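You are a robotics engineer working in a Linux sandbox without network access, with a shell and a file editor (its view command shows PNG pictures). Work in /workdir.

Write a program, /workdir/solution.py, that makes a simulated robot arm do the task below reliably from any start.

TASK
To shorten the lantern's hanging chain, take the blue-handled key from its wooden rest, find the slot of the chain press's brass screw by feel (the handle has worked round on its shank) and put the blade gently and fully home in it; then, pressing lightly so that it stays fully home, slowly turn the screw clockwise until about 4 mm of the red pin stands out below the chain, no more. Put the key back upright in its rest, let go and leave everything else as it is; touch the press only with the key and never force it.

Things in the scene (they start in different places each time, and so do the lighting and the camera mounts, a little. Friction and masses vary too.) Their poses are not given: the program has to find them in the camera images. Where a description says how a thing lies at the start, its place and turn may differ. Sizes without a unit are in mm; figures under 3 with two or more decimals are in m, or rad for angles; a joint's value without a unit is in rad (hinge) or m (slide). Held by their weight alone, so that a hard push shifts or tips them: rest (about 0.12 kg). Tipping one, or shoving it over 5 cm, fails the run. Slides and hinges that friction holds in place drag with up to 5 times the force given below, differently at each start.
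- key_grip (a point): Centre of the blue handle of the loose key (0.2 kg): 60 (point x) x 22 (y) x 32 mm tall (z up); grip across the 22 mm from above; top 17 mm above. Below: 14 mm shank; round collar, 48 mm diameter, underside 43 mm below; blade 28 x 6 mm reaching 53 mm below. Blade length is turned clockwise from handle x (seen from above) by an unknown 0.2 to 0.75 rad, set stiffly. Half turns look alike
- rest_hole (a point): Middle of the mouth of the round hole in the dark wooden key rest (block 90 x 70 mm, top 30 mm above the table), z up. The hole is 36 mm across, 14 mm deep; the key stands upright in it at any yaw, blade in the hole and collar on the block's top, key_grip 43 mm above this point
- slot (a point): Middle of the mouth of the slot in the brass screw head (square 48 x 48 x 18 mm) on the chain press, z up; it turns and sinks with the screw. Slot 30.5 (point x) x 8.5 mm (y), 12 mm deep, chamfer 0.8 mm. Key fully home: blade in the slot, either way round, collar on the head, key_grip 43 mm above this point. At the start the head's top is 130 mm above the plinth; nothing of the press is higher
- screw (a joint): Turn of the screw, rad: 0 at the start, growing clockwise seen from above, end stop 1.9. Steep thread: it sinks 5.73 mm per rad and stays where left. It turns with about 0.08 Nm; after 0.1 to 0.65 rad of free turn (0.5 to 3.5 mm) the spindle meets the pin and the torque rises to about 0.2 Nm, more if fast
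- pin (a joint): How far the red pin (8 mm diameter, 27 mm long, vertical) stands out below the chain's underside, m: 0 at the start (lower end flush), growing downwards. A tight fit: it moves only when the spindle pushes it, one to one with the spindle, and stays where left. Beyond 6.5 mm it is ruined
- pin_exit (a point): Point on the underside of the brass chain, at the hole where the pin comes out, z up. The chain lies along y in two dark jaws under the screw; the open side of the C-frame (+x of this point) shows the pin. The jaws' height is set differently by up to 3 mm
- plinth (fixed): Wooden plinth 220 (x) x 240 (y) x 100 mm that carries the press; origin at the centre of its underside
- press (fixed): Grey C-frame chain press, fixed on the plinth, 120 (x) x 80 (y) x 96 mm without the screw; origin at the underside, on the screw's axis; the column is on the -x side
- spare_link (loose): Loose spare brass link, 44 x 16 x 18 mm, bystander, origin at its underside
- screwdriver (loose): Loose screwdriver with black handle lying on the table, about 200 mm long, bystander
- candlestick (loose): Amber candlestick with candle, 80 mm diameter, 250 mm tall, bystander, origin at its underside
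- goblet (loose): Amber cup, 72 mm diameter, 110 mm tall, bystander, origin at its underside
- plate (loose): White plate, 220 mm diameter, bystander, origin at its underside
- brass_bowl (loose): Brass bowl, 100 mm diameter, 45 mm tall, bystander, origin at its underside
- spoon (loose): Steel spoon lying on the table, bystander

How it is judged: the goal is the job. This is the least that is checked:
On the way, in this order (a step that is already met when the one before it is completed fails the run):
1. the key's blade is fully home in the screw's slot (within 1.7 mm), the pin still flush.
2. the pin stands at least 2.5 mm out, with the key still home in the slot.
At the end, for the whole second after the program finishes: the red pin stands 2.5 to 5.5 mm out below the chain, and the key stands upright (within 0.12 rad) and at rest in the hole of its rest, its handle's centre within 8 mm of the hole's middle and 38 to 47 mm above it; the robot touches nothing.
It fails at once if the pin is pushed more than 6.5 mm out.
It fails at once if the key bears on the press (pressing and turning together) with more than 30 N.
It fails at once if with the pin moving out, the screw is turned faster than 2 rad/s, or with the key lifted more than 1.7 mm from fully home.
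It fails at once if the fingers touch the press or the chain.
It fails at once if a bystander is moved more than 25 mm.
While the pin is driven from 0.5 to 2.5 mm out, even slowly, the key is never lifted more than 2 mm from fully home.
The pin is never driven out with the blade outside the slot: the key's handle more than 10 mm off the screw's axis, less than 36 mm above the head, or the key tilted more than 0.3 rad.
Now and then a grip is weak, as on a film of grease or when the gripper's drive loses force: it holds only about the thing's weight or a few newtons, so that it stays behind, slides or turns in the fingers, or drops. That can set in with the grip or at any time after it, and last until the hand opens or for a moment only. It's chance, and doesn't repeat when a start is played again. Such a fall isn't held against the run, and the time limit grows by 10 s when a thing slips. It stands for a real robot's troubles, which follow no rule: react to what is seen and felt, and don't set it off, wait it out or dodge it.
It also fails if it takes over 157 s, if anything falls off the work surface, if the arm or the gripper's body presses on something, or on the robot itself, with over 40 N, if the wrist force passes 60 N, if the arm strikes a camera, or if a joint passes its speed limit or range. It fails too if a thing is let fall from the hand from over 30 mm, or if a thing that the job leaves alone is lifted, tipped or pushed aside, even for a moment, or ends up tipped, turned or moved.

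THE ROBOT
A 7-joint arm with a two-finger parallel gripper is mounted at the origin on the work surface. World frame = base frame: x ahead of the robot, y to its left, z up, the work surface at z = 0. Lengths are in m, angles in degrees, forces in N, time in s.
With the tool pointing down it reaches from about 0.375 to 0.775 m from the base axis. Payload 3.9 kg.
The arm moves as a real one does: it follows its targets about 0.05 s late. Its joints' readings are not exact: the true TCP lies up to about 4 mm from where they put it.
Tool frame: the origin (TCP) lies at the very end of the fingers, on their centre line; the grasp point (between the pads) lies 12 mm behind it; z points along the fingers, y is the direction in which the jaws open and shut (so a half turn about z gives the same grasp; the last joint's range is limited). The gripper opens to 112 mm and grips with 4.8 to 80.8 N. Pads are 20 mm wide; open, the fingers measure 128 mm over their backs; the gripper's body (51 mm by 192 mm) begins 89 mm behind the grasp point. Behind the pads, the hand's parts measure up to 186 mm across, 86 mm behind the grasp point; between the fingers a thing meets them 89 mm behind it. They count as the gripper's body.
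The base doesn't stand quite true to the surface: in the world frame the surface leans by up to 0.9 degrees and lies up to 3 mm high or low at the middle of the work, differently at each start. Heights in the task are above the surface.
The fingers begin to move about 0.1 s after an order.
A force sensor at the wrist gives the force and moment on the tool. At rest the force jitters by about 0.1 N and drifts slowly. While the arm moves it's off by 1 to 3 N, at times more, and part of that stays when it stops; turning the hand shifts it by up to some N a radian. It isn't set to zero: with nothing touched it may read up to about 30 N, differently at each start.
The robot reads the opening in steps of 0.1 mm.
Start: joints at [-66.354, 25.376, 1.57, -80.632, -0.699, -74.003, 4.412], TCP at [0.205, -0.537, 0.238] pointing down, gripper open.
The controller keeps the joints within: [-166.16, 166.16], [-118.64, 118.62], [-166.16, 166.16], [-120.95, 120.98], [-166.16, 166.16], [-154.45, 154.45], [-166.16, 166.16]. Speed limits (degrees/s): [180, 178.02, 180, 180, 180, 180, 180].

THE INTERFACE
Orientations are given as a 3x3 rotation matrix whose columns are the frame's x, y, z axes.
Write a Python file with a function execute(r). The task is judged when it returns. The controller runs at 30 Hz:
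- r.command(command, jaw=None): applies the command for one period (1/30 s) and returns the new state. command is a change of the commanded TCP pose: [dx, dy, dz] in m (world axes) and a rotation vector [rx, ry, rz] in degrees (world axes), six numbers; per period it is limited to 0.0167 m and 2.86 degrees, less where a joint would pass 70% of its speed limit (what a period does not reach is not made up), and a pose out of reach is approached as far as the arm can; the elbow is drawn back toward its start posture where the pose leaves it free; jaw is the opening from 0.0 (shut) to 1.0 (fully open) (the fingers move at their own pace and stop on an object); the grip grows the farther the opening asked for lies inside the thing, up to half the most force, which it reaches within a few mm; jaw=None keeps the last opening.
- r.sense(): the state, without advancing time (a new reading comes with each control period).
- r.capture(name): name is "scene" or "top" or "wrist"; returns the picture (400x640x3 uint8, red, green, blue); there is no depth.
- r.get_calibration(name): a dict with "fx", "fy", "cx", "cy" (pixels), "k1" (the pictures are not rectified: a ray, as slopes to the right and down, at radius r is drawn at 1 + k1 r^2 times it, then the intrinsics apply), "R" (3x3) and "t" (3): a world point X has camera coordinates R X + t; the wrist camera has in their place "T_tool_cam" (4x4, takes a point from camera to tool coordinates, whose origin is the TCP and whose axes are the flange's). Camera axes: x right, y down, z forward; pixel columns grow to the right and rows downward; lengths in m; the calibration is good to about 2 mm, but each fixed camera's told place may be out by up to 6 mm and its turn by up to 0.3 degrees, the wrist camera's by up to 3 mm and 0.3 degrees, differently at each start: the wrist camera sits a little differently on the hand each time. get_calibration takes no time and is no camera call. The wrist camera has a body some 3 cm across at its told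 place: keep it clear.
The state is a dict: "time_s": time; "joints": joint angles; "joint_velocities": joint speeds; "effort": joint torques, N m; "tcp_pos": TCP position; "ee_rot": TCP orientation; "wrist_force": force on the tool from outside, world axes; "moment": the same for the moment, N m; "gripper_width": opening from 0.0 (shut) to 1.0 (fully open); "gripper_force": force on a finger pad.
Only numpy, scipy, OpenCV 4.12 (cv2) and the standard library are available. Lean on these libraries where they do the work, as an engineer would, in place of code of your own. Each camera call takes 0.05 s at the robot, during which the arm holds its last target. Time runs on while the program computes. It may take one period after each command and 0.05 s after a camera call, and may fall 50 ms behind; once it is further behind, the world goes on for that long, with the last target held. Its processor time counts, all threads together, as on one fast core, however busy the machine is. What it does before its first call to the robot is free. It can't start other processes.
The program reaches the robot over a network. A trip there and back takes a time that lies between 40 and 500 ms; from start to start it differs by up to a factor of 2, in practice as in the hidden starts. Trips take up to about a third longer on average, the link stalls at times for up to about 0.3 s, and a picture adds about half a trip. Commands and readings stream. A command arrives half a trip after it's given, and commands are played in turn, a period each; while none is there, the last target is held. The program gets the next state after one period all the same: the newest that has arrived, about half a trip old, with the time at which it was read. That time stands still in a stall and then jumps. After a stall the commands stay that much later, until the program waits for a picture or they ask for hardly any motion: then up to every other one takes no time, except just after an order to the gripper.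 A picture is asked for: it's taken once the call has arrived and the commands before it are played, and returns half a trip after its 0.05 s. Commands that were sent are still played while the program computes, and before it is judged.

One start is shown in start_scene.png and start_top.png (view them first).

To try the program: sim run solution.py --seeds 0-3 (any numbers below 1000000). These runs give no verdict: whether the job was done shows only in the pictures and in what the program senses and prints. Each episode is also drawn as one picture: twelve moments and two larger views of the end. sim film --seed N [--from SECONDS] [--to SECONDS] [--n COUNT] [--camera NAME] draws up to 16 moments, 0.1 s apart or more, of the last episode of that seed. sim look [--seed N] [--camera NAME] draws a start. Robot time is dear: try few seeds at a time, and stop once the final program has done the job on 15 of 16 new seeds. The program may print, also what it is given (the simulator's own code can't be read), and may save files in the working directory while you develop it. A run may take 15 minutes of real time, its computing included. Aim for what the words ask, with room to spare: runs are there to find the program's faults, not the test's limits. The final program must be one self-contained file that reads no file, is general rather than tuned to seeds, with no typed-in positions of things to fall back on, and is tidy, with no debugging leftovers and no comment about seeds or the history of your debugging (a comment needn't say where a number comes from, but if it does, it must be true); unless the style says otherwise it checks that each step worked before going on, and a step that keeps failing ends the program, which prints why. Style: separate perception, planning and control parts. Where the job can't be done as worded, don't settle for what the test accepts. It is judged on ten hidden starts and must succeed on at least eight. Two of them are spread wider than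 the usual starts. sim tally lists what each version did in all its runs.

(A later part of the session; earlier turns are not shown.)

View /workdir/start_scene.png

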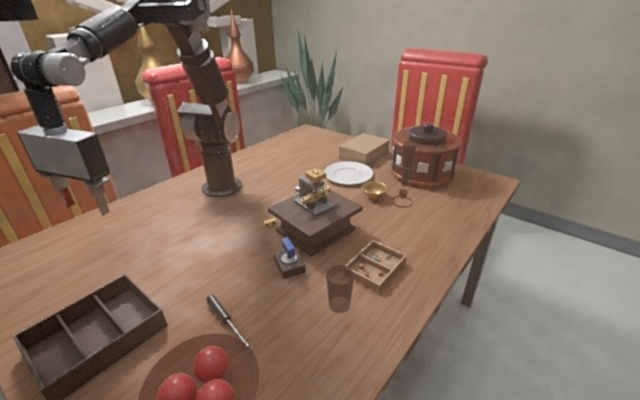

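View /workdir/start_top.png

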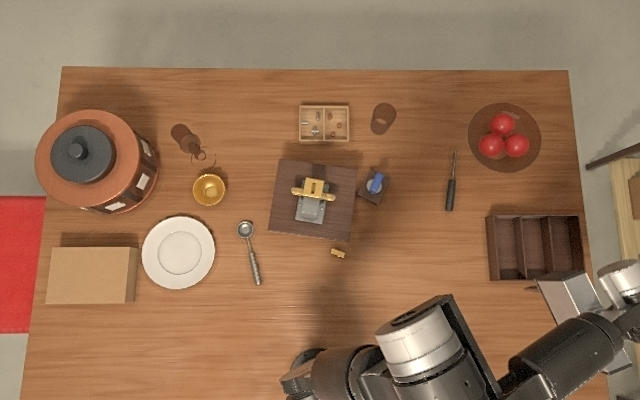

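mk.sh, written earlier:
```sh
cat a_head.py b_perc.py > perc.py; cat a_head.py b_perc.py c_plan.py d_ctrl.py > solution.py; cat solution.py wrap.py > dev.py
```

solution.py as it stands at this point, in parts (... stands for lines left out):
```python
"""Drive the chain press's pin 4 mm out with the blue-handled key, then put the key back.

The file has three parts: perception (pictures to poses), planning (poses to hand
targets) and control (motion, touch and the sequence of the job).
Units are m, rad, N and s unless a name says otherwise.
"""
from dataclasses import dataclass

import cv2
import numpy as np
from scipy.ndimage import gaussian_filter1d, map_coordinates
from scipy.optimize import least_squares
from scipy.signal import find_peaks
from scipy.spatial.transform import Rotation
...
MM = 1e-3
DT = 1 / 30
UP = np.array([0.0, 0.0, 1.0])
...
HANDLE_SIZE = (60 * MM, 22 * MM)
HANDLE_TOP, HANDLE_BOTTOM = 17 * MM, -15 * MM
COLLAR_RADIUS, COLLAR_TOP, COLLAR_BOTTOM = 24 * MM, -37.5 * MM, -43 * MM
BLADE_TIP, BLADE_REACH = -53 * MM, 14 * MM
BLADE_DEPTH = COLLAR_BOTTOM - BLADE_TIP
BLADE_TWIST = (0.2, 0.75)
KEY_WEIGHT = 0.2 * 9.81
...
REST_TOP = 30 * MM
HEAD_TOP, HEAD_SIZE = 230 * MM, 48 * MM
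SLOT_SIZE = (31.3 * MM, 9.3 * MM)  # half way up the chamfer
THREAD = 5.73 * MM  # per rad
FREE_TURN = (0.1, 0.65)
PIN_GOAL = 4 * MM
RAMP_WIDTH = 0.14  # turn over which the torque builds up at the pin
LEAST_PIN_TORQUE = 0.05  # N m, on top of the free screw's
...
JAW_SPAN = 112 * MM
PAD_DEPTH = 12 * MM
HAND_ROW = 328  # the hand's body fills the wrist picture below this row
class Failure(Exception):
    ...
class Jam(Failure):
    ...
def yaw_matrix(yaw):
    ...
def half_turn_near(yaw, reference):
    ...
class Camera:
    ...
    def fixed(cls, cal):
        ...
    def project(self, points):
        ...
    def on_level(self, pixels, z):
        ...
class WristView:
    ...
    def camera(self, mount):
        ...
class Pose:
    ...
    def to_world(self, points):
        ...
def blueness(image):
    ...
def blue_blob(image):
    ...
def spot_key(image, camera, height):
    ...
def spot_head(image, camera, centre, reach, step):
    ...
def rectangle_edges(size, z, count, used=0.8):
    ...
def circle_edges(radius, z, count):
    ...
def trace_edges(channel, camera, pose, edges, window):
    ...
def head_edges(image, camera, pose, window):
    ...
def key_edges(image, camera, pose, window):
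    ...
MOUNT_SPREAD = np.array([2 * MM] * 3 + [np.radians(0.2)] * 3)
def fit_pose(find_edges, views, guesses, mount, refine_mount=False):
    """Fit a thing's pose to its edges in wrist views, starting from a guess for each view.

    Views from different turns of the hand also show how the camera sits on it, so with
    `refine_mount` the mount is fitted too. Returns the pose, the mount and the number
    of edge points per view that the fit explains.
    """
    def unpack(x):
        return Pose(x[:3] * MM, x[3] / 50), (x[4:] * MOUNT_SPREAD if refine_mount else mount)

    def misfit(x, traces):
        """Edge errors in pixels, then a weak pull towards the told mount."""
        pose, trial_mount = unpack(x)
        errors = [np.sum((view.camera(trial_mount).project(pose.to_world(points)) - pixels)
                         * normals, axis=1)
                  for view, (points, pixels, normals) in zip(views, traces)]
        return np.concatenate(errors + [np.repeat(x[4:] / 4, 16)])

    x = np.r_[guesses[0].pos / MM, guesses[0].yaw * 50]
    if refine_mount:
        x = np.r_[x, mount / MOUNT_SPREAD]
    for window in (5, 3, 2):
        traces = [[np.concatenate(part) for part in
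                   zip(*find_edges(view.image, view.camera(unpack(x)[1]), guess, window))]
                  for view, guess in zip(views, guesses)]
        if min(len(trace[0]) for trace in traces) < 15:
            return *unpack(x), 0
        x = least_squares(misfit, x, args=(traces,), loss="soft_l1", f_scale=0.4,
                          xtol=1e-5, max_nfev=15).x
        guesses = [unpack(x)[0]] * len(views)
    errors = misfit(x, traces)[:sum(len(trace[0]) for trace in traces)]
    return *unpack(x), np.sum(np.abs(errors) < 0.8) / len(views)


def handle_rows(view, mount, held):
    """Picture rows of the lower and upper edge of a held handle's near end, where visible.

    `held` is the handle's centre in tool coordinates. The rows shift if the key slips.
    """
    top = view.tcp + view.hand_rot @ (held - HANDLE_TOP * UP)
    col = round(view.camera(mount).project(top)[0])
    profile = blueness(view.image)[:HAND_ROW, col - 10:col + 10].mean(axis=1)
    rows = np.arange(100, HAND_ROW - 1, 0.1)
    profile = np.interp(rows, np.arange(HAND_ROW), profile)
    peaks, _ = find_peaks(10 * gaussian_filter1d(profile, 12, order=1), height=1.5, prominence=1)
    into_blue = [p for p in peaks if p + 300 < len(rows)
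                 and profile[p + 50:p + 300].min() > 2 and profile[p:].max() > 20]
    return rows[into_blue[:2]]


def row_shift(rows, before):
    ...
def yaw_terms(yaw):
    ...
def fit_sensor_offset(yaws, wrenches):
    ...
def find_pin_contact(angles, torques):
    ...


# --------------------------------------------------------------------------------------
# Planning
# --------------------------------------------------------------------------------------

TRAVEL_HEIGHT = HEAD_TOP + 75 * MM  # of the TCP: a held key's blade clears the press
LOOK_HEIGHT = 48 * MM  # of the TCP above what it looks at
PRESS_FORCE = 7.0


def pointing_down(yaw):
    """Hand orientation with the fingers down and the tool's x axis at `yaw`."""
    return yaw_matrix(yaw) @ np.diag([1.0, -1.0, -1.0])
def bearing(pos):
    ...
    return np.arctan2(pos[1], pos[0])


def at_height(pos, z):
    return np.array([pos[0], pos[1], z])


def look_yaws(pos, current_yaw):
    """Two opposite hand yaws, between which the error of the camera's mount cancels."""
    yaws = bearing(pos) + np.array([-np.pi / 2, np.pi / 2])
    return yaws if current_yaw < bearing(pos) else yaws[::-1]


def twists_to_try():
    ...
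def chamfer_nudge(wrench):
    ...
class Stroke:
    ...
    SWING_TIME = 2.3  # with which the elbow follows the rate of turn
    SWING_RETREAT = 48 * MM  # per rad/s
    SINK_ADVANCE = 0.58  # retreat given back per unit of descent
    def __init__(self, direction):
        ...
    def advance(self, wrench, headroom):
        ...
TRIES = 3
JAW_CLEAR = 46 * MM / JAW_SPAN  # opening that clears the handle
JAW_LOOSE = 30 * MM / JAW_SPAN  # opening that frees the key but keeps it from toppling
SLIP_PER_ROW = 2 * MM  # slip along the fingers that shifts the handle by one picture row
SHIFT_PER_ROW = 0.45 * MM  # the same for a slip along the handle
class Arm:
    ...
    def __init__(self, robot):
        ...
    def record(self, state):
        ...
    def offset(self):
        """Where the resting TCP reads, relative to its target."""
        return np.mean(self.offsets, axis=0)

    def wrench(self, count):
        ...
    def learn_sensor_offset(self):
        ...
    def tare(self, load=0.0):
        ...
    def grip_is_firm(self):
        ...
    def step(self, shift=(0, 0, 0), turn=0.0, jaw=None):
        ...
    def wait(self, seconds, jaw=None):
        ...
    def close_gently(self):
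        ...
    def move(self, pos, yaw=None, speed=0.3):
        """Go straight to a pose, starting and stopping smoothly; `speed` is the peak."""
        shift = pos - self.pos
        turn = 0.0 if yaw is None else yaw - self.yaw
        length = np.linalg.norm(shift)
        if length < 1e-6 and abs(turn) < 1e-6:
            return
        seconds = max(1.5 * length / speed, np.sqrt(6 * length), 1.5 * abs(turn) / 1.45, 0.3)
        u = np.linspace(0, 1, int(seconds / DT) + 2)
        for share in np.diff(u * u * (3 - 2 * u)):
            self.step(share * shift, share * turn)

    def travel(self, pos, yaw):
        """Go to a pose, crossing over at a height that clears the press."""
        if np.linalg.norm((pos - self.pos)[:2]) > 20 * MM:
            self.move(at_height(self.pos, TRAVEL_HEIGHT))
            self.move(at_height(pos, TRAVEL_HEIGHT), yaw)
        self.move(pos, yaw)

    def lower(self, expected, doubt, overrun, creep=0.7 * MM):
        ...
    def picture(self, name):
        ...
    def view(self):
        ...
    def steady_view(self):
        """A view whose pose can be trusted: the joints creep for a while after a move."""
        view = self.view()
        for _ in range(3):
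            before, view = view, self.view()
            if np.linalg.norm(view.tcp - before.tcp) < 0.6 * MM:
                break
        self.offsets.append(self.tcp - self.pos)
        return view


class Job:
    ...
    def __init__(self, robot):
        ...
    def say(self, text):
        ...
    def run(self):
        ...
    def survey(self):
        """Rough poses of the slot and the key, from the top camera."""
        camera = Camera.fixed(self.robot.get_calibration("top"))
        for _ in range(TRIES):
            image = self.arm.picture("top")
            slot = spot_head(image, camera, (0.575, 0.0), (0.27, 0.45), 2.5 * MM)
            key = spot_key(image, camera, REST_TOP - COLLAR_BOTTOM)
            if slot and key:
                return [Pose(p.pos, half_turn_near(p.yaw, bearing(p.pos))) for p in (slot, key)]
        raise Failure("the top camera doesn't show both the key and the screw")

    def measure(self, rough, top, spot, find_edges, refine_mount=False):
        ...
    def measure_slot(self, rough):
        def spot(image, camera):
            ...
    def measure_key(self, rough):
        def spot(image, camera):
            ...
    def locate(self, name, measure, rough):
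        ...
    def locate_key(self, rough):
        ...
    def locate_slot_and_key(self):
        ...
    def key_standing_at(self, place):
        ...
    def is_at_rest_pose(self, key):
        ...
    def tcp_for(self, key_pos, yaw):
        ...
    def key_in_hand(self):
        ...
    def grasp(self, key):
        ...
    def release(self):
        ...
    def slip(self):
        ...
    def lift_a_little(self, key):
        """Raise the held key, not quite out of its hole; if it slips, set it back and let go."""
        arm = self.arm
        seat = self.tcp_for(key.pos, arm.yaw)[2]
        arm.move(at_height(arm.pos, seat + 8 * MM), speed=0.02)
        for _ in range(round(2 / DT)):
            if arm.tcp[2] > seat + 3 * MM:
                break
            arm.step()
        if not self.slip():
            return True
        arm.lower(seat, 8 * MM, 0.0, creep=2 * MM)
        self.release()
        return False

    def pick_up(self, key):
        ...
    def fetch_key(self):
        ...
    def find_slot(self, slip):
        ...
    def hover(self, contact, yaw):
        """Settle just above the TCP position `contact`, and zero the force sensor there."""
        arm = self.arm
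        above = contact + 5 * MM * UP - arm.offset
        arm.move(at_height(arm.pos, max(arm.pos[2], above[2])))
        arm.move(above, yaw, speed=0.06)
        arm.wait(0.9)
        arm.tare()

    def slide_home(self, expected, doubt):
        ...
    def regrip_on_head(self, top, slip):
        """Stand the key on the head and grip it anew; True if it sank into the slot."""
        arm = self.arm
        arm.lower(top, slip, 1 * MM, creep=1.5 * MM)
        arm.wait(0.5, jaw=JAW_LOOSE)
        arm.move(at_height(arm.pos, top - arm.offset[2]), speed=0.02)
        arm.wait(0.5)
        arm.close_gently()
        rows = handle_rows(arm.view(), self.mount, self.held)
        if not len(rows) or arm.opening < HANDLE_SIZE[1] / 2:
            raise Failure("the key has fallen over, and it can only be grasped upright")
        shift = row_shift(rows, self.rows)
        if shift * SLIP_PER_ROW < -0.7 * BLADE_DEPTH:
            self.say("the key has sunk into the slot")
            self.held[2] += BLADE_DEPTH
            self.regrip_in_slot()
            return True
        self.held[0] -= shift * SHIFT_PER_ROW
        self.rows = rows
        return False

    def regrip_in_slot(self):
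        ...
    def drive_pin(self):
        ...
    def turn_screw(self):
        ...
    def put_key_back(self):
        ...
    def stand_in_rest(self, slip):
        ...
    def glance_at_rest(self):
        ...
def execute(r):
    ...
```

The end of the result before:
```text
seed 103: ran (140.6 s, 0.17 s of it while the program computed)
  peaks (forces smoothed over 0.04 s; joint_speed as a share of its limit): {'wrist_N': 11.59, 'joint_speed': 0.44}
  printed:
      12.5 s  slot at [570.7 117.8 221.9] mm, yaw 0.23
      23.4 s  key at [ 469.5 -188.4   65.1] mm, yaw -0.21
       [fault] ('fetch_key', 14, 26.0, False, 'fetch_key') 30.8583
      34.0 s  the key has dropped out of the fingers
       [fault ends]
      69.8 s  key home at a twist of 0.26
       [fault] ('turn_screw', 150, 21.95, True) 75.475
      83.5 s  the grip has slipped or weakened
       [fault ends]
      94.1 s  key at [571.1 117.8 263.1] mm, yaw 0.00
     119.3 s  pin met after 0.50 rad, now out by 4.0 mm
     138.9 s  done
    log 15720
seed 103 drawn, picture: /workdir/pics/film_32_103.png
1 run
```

```bash
cd /workdir; python3 - <<'E'
import pickle,numpy as np
np.set_printoptions(precision=2,suppress=True,linewidth=160)
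for f in (4631,11871,89169):
    L=pickle.load(open(f'd/r{f}.pkl','rb'))['log']; v=np.abs([l['joint_velocities'] for l in L]); print(f,v.max(0))
    i=v.max(1).argmax(); print(L[i]['time_s'],L[i]['tag'],L[i]['joints'],L[i]['tcp_pos'],[round(v[k].max()) for k in range(i-8,i+8)])
E
```

```text
4631 [ 33.18  16.16  21.58  27.06  14.58  37.98 106.41]
77.875 run/put_key_back [  4.41  21.92   5.19 -75.03  -2.03 -82.79  38.89] [0.57 0.04 0.31] [93, 97, 99, 101, 102, 103, 105, 106, 106, 106, 105, 105, 103, 101, 98, 95]
11871 [31.39 16.41 19.95 26.78 13.48 38.33 98.78]
75.025 run/put_key_back [ -7.99  21.96   7.63 -75.01  -2.89 -83.12   9.95] [ 0.57 -0.07  0.31] [91, 92, 94, 95, 96, 97, 98, 99, 99, 99, 98, 98, 97, 96, 95, 93]
89169 [29.22 34.11 18.42 55.57 14.09 37.92 81.14]
8.4 locate_slot_and_key/measure [ -9.83  11.74  12.68 -93.51  -2.3  -75.01   6.05] [ 0.49 -0.03  0.28] [79, 80, 80, 81, 81, 81, 81, 81, 81, 81, 81, 81, 80, 80, 80, 79]
```

```bash
cd /workdir; python3 - <<'E'
s=open('c_plan.py').read()
s=s.replace("LOOK_HEIGHT =","TRAVEL_REACH = 0.69  # beyond this the arm is nearly straight at that height\nLOOK_HEIGHT =")
s=s.replace('''def look_yaws''','''def overhead(pos):
    """The waypoint at travel height that is nearest to `pos` and within easy reach."""
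    return at_height(pos * min(1.0, TRAVEL_REACH / np.hypot(*pos[:2])), TRAVEL_HEIGHT)


def move_shares(start, end, turn, speed):
    """The share of a smooth straight move that falls in each period; `speed` is its peak."""
    length = np.linalg.norm(end - start)
    wrist_turn = max(abs(turn), abs(turn - bearing(end) + bearing(start)))
    seconds = max(1.5 * length / speed, np.sqrt(6 * length), 1.5 * wrist_turn / 1.45, 0.3)
    u = np.linspace(0, 1, int(seconds / DT) + 2)
    return np.diff(u * u * (3 - 2 * u))


def look_yaws''')
open('c_plan.py','w').write(s)
s=open('d_ctrl.py').read()
a=s.index("        length = np.linalg.norm(shift)"); b=s.index("    def travel")
s=s[:a]+'''        if np.linalg.norm(shift) > 1e-6 or abs(turn) > 1e-6:
            for share in move_shares(self.pos, pos, turn, speed):
                self.step(share * shift, share * turn)

    def wait_for_height(self, z, tolerance):
        """Wait, for at most 2 s, until the TCP is read near the height `z`."""
        for _ in range(round(2 / DT)):
            if abs(self.tcp[2] - z) < tolerance:
                return
            self.step()

'''+s[b:]
s=s.replace("self.move(at_height(self.pos, TRAVEL_HEIGHT))","self.move(overhead(self.pos))").replace("self.move(at_height(pos, TRAVEL_HEIGHT), yaw)","self.move(overhead(pos), yaw)")
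s=s.replace('''        for _ in range(round(2 / DT)):
            if arm.tcp[2] > seat + 3 * MM:
                break
            arm.step()
''','''        arm.wait_for_height(seat + 8 * MM, 5 * MM)
''')
s=s.replace('''        arm.wait(0.9)
        arm.tare()
''','''        arm.wait(0.5)
        arm.wait_for_height(above[2], 2.5 * MM)
        arm.wait(0.3)
        arm.tare()
''')
s=s.replace('''        self.offsets.append(self.tcp - self.pos)
''','''        if np.linalg.norm(self.tcp - self.pos) < 3 * MM and abs(self.yaws[-1] - self.yaw) < 0.01:
            self.offsets.append(self.tcp - self.pos)
        else:  # the controller cut a move short
            self.pos, self.yaw, self.rot = self.tcp - self.offset, self.yaws[-1], self.hand_rot
''').replace("return np.mean(self.offsets, axis=0)","return np.mean(self.offsets, axis=0) if self.offsets else np.zeros(3)")
s=s.replace("spot_head(image, camera, (0.575, 0.0), (0.27, 0.45), 2.5 * MM)","spot_head(image, camera, WORK_CENTRE, WORK_REACH, 2.5 * MM)")
s=s.replace("TRIES = 3\n","TRIES = 3\nWORK_CENTRE, WORK_REACH = (0.575, 0.0), (0.27, 0.45)  # the area searched for the screw\n")
open('d_ctrl.py','w').write(s)
s=open('b_perc.py').read()
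s=s.replace('''    def unpack(x):
''','''    def unpack(x):
        """The unknowns are scaled so that a unit of each moves the edges about alike."""
''')
s=s.replace('''    rows = np.arange(100, HAND_ROW - 1, 0.1)
''','''    rows = np.arange(100, HAND_ROW - 1, 0.1)  # ten samples to a row
''')
open('b_perc.py','w').write(s)
s=open('a_head.py').read().replace("perception (pictures to poses), planning (poses to hand\ntargets) and control (motion, touch and the sequence of the job).","perception (what pictures and forces show), planning (where the\nhand should go) and control (motion, touch and the sequence of the job).")
open('a_head.py','w').write(s)
E
sh mk.sh; awk 'length>100' solution.py; sed -n '/^# Planning/,/^class Job/p' solution.py; sim run solution.py --seeds 2000-2007 > f1.txt; grep -v "printed\|drawn" f1.txt | cut -c1-140
```

```text
# Planning
# --------------------------------------------------------------------------------------

TRAVEL_HEIGHT = HEAD_TOP + 75 * MM  # of the TCP: a held key's blade clears the press
TRAVEL_REACH = 0.69  # beyond this the arm is nearly straight at that height
LOOK_HEIGHT = 48 * MM  # of the TCP above what it looks at
PRESS_FORCE = 7.0


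def pointing_down(yaw):
    """Hand orientation with the fingers down and the tool's x axis at `yaw`."""
    return yaw_matrix(yaw) @ np.diag([1.0, -1.0, -1.0])


def bearing(pos):
    """The direction from the base, and the hand yaw that centres the last joint there."""
    return np.arctan2(pos[1], pos[0])


def at_height(pos, z):
    return np.array([pos[0], pos[1], z])


def overhead(pos):
    """The waypoint at travel height that is nearest to `pos` and within easy reach."""
    return at_height(pos * min(1.0, TRAVEL_REACH / np.hypot(*pos[:2])), TRAVEL_HEIGHT)


def move_shares(start, end, turn, speed):
    """The share of a smooth straight move that falls in each period; `speed` is its peak."""
    length = np.linalg.norm(end - start)
    wrist_turn = max(abs(turn), abs(turn - bearing(end) + bearing(start)))
    seconds = max(1.5 * length / speed, np.sqrt(6 * length), 1.5 * wrist_turn / 1.45, 0.3)
    u = np.linspace(0, 1, int(seconds / DT) + 2)
    return np.diff(u * u * (3 - 2 * u))


def look_yaws(pos, current_yaw):
    """Two opposite hand yaws, between which the error of the camera's mount cancels."""
    yaws = bearing(pos) + np.array([-np.pi / 2, np.pi / 2])
    return yaws if current_yaw < bearing(pos) else yaws[::-1]


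def twists_to_try():
    """Guesses at the blade's twist: one pass over its range, then a pass between those."""
    angles = np.linspace(*BLADE_TWIST, 11)
    return [*angles[1::2], *angles[0::2]]


def chamfer_nudge(wrench):
    """Shift and turn that take a blocked blade off the chamfer; None on the flat head."""
    push = np.array([wrench[0], wrench[1], wrench[5] / BLADE_REACH])
    size = np.linalg.norm(push)
    if size < 0.33 * wrench[2]:
        return None
    nudge = 0.8 * MM * push / size
    return at_height(nudge, 0), nudge[2] / BLADE_REACH


class Stroke:
    """The hand's motion, period by period, while it turns the screw and sinks with it."""

    SWING_TIME = 2.3  # with which the elbow follows the rate of turn
    SWING_RETREAT = 48 * MM  # per rad/s
    SINK_ADVANCE = 0.58  # retreat given back per unit of descent

    def __init__(self, direction):
        self.outward = yaw_matrix(direction)[:, 0]
        self.rate = self.turned = self.swing = self.descent = self.retreat = 0.0
        self.unloaded = 0.0  # time since the key last pressed on the head

    def advance(self, wrench, headroom):
        """The next shift and turn; `headroom` is how far the target lies below the key's seat.

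        The turn pauses while the key doesn't press on the head, and the hand never rises.
        """
        self.unloaded = self.unloaded + DT if wrench[2] < 1.5 else 0.0
        wanted = 0.0 if self.unloaded > 0.4 else min(0.03 + 0.07 * self.turned, 0.11)
        self.rate += np.clip(wanted - self.rate, -0.2 * DT, 0.04 * DT)
        self.turned += self.rate * DT

        sink = THREAD * self.rate * np.clip((self.turned - 0.03) / 0.1, 0, 1)
        down = sink + max(0.06 * MM * (PRESS_FORCE - wrench[2]), -0.7 * headroom)
        down = np.clip(down, 0, 1 * MM)
        self.descent += down * DT

        # Turning the hand swings the elbow. If that reversed the elbow joint, its friction
        # would press the key down harder; a slight retreat towards the base prevents it.
        self.swing += (self.rate - self.swing) * DT / self.SWING_TIME
        retreat = max(0.0, self.SWING_RETREAT * self.swing - self.SINK_ADVANCE * self.descent)
        shift = (self.retreat - retreat) * self.outward - down * DT * UP
        self.retreat = retreat

        side_load = wrench[:2] - np.clip(wrench[:2], -3.5, 3.5)
        return shift + at_height(0.04 * MM * side_load * DT, 0), -self.rate * DT


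# --------------------------------------------------------------------------------------
# Control
# --------------------------------------------------------------------------------------

TRIES = 3
WORK_CENTRE, WORK_REACH = (0.575, 0.0), (0.27, 0.45)  # the area searched for the screw
JAW_CLEAR = 46 * MM / JAW_SPAN  # opening that clears the handle
JAW_LOOSE = 30 * MM / JAW_SPAN  # opening that frees the key but keeps it from toppling
SLIP_PER_ROW = 2 * MM  # slip along the fingers that shifts the handle by one picture row
SHIFT_PER_ROW = 0.45 * MM  # the same for a slip along the handle


class Arm:
    """Streams targets to the hand, which always points down, and keeps its readings."""

    def __init__(self, robot):
        self.robot = robot
        self.yaws, self.wrenches, self.offsets = [], [], []
        self.record(robot.sense())
        self.pos, self.yaw, self.rot = self.tcp, self.yaws[-1], self.hand_rot
        self.idle = np.zeros((3, 6))

    def record(self, state):
        self.state = state
        self.tcp, self.hand_rot = np.array(state["tcp_pos"]), np.array(state["ee_rot"])
        self.opening = state["gripper_width"] * JAW_SPAN
        self.yaws.append(np.arctan2(self.hand_rot[1, 0], self.hand_rot[0, 0]))
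        self.wrenches.append(np.r_[state["wrist_force"], state["moment"]])

    @property
    def offset(self):
        """Where the resting TCP reads, relative to its target."""
        return np.mean(self.offsets, axis=0) if self.offsets else np.zeros(3)

    def wrench(self, count):
        """Force and moment from outside, averaged over the newest readings."""
        idle = yaw_terms(np.array(self.yaws[-count:])) @ self.idle
        return np.mean(self.wrenches[-count:] - idle, axis=0)

    def learn_sensor_offset(self):
        """To be called while the hand has touched nothing yet."""
        self.idle = fit_sensor_offset(self.yaws, self.wrenches)

    def tare(self, load=0.0):
        """Zero the sensor, as it will read once a further weight `load` hangs in the hand."""
        self.idle[0] += self.wrench(6) - np.r_[load * UP, 0, 0, 0]

    def grip_is_firm(self):
        return abs(self.opening - HANDLE_SIZE[1]) < 0.8 * MM and self.state["gripper_force"] > 25

    def step(self, shift=(0, 0, 0), turn=0.0, jaw=None):
        self.pos = self.pos + shift
        self.yaw += turn
        rot = pointing_down(self.yaw)
        change = Rotation.from_matrix(rot @ self.rot.T).as_rotvec(degrees=True)
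        self.rot = rot
        self.record(self.robot.command(np.r_[shift, change], jaw))

    def wait(self, seconds, jaw=None):
        for _ in range(round(seconds / DT)):
            self.step(jaw=jaw)

    def close_gently(self):
        for opening in np.linspace(27, 18, 24) * MM:
            self.step(jaw=opening / JAW_SPAN)
        self.wait(0.3, jaw=0.0)

    def move(self, pos, yaw=None, speed=0.3):
        """Go straight to a pose, starting and stopping smoothly; `speed` is the peak."""
        shift = pos - self.pos
        turn = 0.0 if yaw is None else yaw - self.yaw
        if np.linalg.norm(shift) > 1e-6 or abs(turn) > 1e-6:
            for share in move_shares(self.pos, pos, turn, speed):
                self.step(share * shift, share * turn)

    def wait_for_height(self, z, tolerance):
        """Wait, for at most 2 s, until the TCP is read near the height `z`."""
        for _ in range(round(2 / DT)):
            if abs(self.tcp[2] - z) < tolerance:
                return
            self.step()

    def travel(self, pos, yaw):
        """Go to a pose, crossing over at a height that clears the press."""
        if np.linalg.norm((pos - self.pos)[:2]) > 20 * MM:
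            self.move(overhead(self.pos))
            self.move(overhead(pos), yaw)
        self.move(pos, yaw)

    def lower(self, expected, doubt, overrun, creep=0.7 * MM):
        """Go down until something bears the key up; False if it gets `overrun` too low.

        Contact is expected at TCP height `expected`. Readings arrive late, so from `doubt`
        above that height the hand only creeps.
        """
        offset, pressed = self.offset[2], 0.0
        while pressed < 0.6:
            if self.wrench(2)[2] > 2.3:
                pressed += DT
                self.step()
            elif min(self.tcp[2], self.pos[2] + offset + 3 * MM) < expected - overrun:
                return False
            else:
                pressed = 0.0
                room = self.pos[2] + offset - expected - doubt
                self.step(-np.clip(2.0 * room, creep, 3 * MM) * DT * UP)
        return True

    def picture(self, name):
        image = self.robot.capture(name)
        self.record(self.robot.sense())
        return image

    def view(self):
        image = self.picture("wrist")
        return WristView(image, self.robot.get_calibration("wrist"), self.tcp, self.hand_rot)

    def steady_view(self):
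        """A view whose pose can be trusted: the joints creep for a while after a move."""
        view = self.view()
        for _ in range(3):
            before, view = view, self.view()
            if np.linalg.norm(view.tcp - before.tcp) < 0.6 * MM:
                break
        if np.linalg.norm(self.tcp - self.pos) < 3 * MM and abs(self.yaws[-1] - self.yaw) < 0.01:
            self.offsets.append(self.tcp - self.pos)
        else:  # the controller cut a move short
            self.pos, self.yaw, self.rot = self.tcp - self.offset, self.yaws[-1], self.hand_rot
        return view


class Job:
seed 2000: ran (114.01 s, 0.06 s of it while the program computed)
  peaks (forces smoothed over 0.04 s; joint_speed as a share of its limit): {'wrist_N': 12.78, 'joint_speed': 0.44}
      12.2 s  slot at [576.4  67.3 220.2] mm, yaw 0.13
      23.9 s  key at [ 423.9 -227.4   71.1] mm, yaw -0.08
      39.6 s  no slot at a twist of 0.26
      44.6 s  no slot at a twist of 0.37
      49.8 s  no slot at a twist of 0.48
      55.1 s  no slot at a twist of 0.59
      65.8 s  key home at a twist of 0.70
      84.8 s  pin met after 0.34 rad, now out by 4.0 mm
     112.5 s  done
seed 2001: ran (110.37 s, 0.07 s of it while the program computed)
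  peaks (forces smoothed over 0.04 s; joint_speed as a share of its limit): {'wrist_N': 13.77, 'joint_speed': 0.44}
      12.9 s  slot at [559.1 185.3 223. ] mm, yaw 0.09
      26.0 s  key at [ 490.5 -245.9   72.7] mm, yaw 0.20
      45.1 s  no slot at a twist of 0.26
      50.5 s  no slot at a twist of 0.37
      56.2 s  no slot at a twist of 0.48
      67.5 s  key home at a twist of 0.59
      88.0 s  pin met after 0.49 rad, now out by 4.0 mm
     108.8 s  done
seed 2002: ran (88.65 s, 0.1 s of it while the program computed)
  peaks (forces smoothed over 0.04 s; joint_speed as a share of its limit): {'wrist_N': 10.56, 'joint_speed': 0.45}
      13.0 s  slot at [490.7 122.6 228.6] mm, yaw -0.32
      23.2 s  key at [ 512.3 -162.3   73. ] mm, yaw -0.56
      38.8 s  no slot at a twist of 0.26
      49.8 s  key home at a twist of 0.37
      67.8 s  pin met after 0.26 rad, now out by 4.0 mm
      87.1 s  done
seed 2003: ran (92.66 s, 0.07 s of it while the program computed)
  peaks (forces smoothed over 0.04 s; joint_speed as a share of its limit): {'wrist_N': 13.51, 'joint_speed': 0.44}
      12.2 s  slot at [563.9 126.7 220. ] mm, yaw 0.34
      22.3 s  key at [ 649.5 -209.4   66.1] mm, yaw 0.41
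      39.7 s  no slot at a twist of 0.26
      50.1 s  key home at a twist of 0.36
      71.8 s  pin met after 0.58 rad, now out by 4.0 mm
      91.2 s  done
seed 2004: ran (102.06 s, 0.09 s of it while the program computed)
  peaks (forces smoothed over 0.04 s; joint_speed as a share of its limit): {'wrist_N': 10.62, 'joint_speed': 0.46}
      12.7 s  slot at [464.3  78.8 223.9] mm, yaw -0.02
      22.5 s  key at [ 392.8 -181.6   67.4] mm, yaw 0.66
      40.1 s  no slot at a twist of 0.26
      45.5 s  no slot at a twist of 0.37
      51.2 s  no slot at a twist of 0.48
      62.2 s  key home at a twist of 0.58
      81.7 s  pin met after 0.41 rad, now out by 4.0 mm
     100.5 s  done
seed 2005: ran (97.87 s, 0.06 s of it while the program computed)
  peaks (forces smoothed over 0.04 s; joint_speed as a share of its limit): {'wrist_N': 9.98, 'joint_speed': 0.45}
      12.4 s  slot at [487.1  -3.3 223.9] mm, yaw 0.26
      23.4 s  key at [ 550.8 -186.6   66. ] mm, yaw 0.15
      40.9 s  no slot at a twist of 0.26
      46.6 s  no slot at a twist of 0.37
      57.9 s  key home at a twist of 0.47
      77.5 s  pin met after 0.40 rad, now out by 4.0 mm
      96.3 s  done
seed 2006: ran (106.58 s, 0.07 s of it while the program computed)
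  peaks (forces smoothed over 0.04 s; joint_speed as a share of its limit): {'wrist_N': 14.52, 'joint_speed': 0.45}
      13.2 s  slot at [531.4  95.8 222. ] mm, yaw -0.10
      26.3 s  key at [ 459.7 -285.7   66.6] mm, yaw -0.46
      43.4 s  no slot at a twist of 0.26
      48.5 s  no slot at a twist of 0.37
      54.1 s  no slot at a twist of 0.48
      64.3 s  key home at a twist of 0.59
      85.3 s  pin met after 0.51 rad, now out by 4.0 mm
     105.1 s  done
seed 2007: ran (92.49 s, 0.08 s of it while the program computed)
  peaks (forces smoothed over 0.04 s; joint_speed as a share of its limit): {'wrist_N': 10.16, 'joint_speed': 0.45}
      12.3 s  slot at [464.1 -19.8 222.2] mm, yaw -0.21
      24.6 s  key at [ 664.8 -224.4   64.8] mm, yaw -0.47
      50.7 s  key home at a twist of 0.26
      71.0 s  pin met after 0.41 rad, now out by 4.0 mm
      90.9 s  done
8 run
```

```bash
cd /workdir; sim run solution.py --seeds 2008-2015 > f2.txt; grep -v "printed\|drawn\|no slot" f2.txt | cut -c1-140; sim tally | tail -3; ls pics | grep film | tail -20
```

```text
seed 2008: ran (105.17 s, 0.05 s of it while the program computed)
  peaks (forces smoothed over 0.04 s; joint_speed as a share of its limit): {'wrist_N': 15.36, 'joint_speed': 0.45}
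      12.9 s  slot at [519.8 115.4 223.2] mm, yaw 0.17
      24.3 s  key at [ 440.8 -284.    65.6] mm, yaw -2.03
      64.3 s  key home at a twist of 0.58
      83.2 s  pin met after 0.27 rad, now out by 4.0 mm
     103.6 s  done
seed 2009: ran (95.09 s, 0.09 s of it while the program computed)
  peaks (forces smoothed over 0.04 s; joint_speed as a share of its limit): {'wrist_N': 13.67, 'joint_speed': 0.45}
      11.1 s  slot at [544.3 -51.8 224.3] mm, yaw -0.16
      21.1 s  key at [ 423.3 -250.1   68.7] mm, yaw 0.54
      53.6 s  key home at a twist of 0.48
      74.2 s  pin met after 0.52 rad, now out by 4.0 mm
      93.5 s  done
seed 2010: ran (115.25 s, 0.07 s of it while the program computed)
  peaks (forces smoothed over 0.04 s; joint_speed as a share of its limit): {'wrist_N': 11.63, 'joint_speed': 0.44}
      11.3 s  slot at [547.6 139.1 223.6] mm, yaw 0.20
      22.0 s  key at [ 381.7 -198.    66.2] mm, yaw -0.32
      55.2 s  key home at a twist of 0.47
      55.8 s  the grip has slipped or weakened
      66.2 s  key at [547.4 139.4 266.8] mm, yaw 0.68
      94.3 s  pin met after 0.56 rad, now out by 4.0 mm
     113.8 s  done
seed 2011: ran (88.05 s, 0.06 s of it while the program computed)
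  peaks (forces smoothed over 0.04 s; joint_speed as a share of its limit): {'wrist_N': 10.66, 'joint_speed': 0.44}
      11.6 s  slot at [580.1  22.6 226.4] mm, yaw 0.21
      22.0 s  key at [ 505.  -260.5   68.6] mm, yaw -0.56
      47.5 s  key home at a twist of 0.26
      68.8 s  pin met after 0.59 rad, now out by 4.0 mm
      86.5 s  done
seed 2012: ran (92.42 s, 0.06 s of it while the program computed)
  peaks (forces smoothed over 0.04 s; joint_speed as a share of its limit): {'wrist_N': 13.46, 'joint_speed': 0.46}
      12.0 s  slot at [602.8  55.6 225.2] mm, yaw -0.10
      22.8 s  key at [ 391.8 -225.4   72.9] mm, yaw 0.03
      50.1 s  key home at a twist of 0.37
      71.8 s  pin met after 0.63 rad, now out by 4.0 mm
      90.9 s  done
seed 2013: ran (89.6 s, 0.06 s of it while the program computed)
  peaks (forces smoothed over 0.04 s; joint_speed as a share of its limit): {'wrist_N': 15.44, 'joint_speed': 0.45}
      11.3 s  slot at [563.4  25.4 222.9] mm, yaw 0.47
      21.6 s  key at [ 508.8 -247.2   69. ] mm, yaw 0.67
      46.5 s  key home at a twist of 0.26
      69.3 s  pin met after 0.66 rad, now out by 4.0 mm
      88.1 s  done
seed 2014: ran (106.52 s, 0.1 s of it while the program computed)
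  peaks (forces smoothed over 0.04 s; joint_speed as a share of its limit): {'wrist_N': 12.96, 'joint_speed': 0.45}
      12.7 s  slot at [508.6  77.  225.1] mm, yaw 0.21
      25.2 s  key at [ 558.2 -394.2   61.9] mm, yaw 0.41
      62.4 s  key home at a twist of 0.47
      84.2 s  pin met after 0.67 rad, now out by 4.0 mm
     104.9 s  done
seed 2015: ran (105.75 s, 0.07 s of it while the program computed)
  peaks (forces smoothed over 0.04 s; joint_speed as a share of its limit): {'wrist_N': 10.28, 'joint_speed': 0.45}
      12.2 s  slot at [492.    6.5 227.9] mm, yaw 0.41
      22.5 s  key at [ 450.9 -249.3   74.5] mm, yaw 0.58
      64.5 s  key home at a twist of 0.59
      84.0 s  pin met after 0.35 rad, now out by 4.0 mm
     104.2 s  done
8 run
version 13, dev3.py: 3 runs, on seeds 102-104; peak wrist force 12 N, highest fall 89 mm, largest shift of a thing to be left alone 0 mm
version 14, dev3.py: 1 runs, on seeds 103; peak wrist force 12 N, highest fall 69 mm, largest shift of a thing to be left alone 0 mm
version 15, solution.py as it stands: 16 runs, on seeds 2000-2015; peak wrist force 15 N, highest fall 0 mm, largest shift of a thing to be left alone 0 mm
film_40_2001.png
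film_40_2002.png
film_40_2003.png
film_40_2004.png
film_40_2005.png
film_40_2006.png
film_40_2007.png
film_48_2008.png
film_48_2009.png
film_48_2010.png
film_48_2011.png
film_48_2012.png
film_48_2013.png
film_48_2014.png
film_48_2015.png
film_5_0.png
film_5_1.png
film_7_0.png
film_7_1.png
film_8_1.png
```

```bash
cd /workdir; python3 - <<'E'
import cv2,numpy as np,glob
T=[]
for s in range(2000,2016):
    im=cv2.imread(glob.glob(f'pics/film_*_{s}.png')[0]); t=np.hstack([im[790:1030,180:400],im[780:1020,820:1050]]).copy(); cv2.putText(t,str(s),(3,16),0,.55,(0,255,255),2); T.append(t)
cv2.imwrite('m.png',np.vstack([np.hstack(T[i:i+4]) for i in range(0,16,4)]))
E
sim film --seed 2010 --from 28 --to 57 --n 8 --camera wrist
```

View /workdir/m.png

```text
picture: /workdir/pics/part_1_2010.png
```

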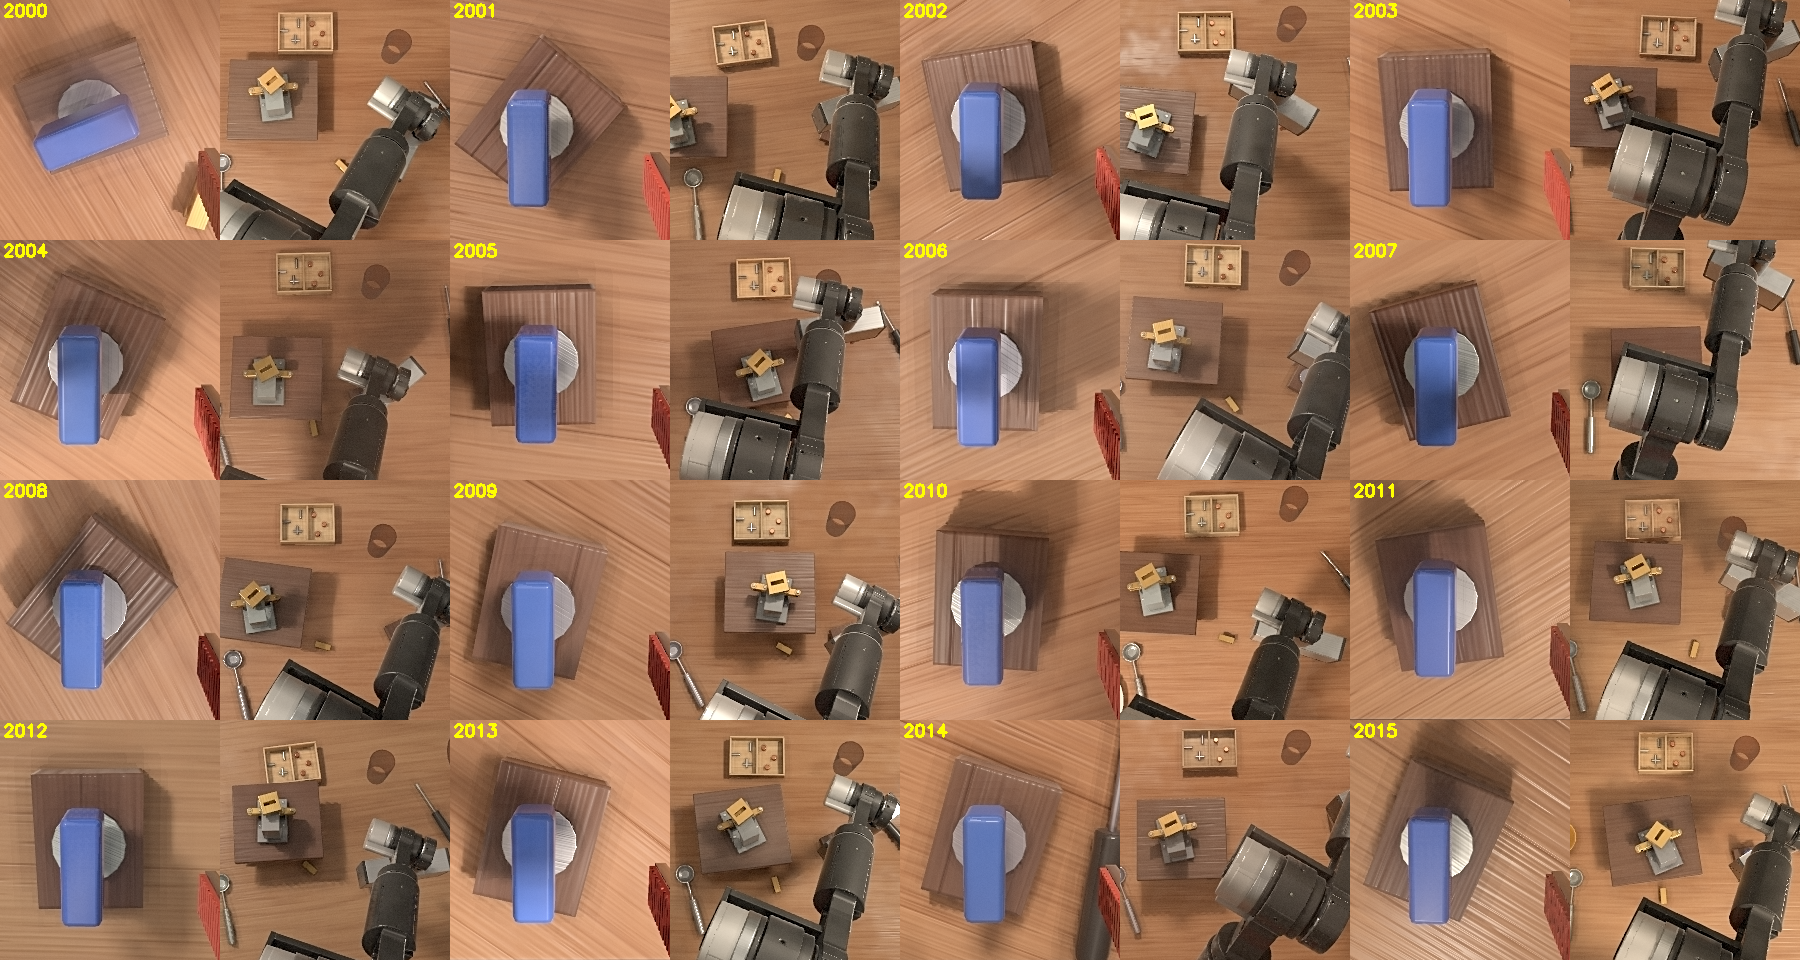

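View /workdir/pics/part_1_2010.png

```bash
cd /workdir; mkdir -p dev_files; mv *.py *.txt *.sh m*.png d __pycache__ dev_files/ 2>/dev/null; mv dev_files/solution.py .; ls; grep -nE "open\(|pickle|seed|dbg" solution.py; sim tally | tail -1
```

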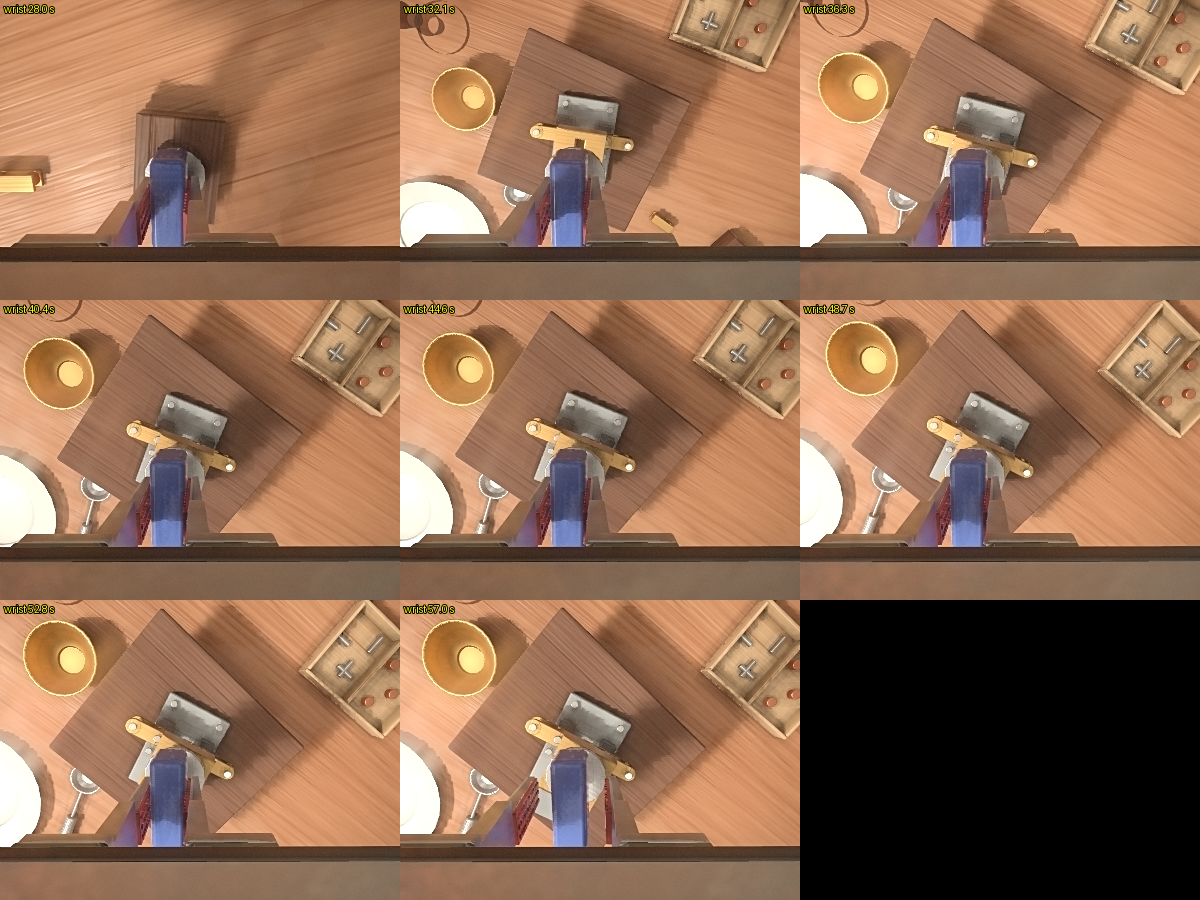

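```text
dev_files
pics
solution.py
start_scene.png
start_top.png
version 15, solution.py as it stands: 16 runs, on seeds 2000-2015; peak wrist force 15 N, highest fall 0 mm, largest shift of a thing to be left alone 0 mm
```

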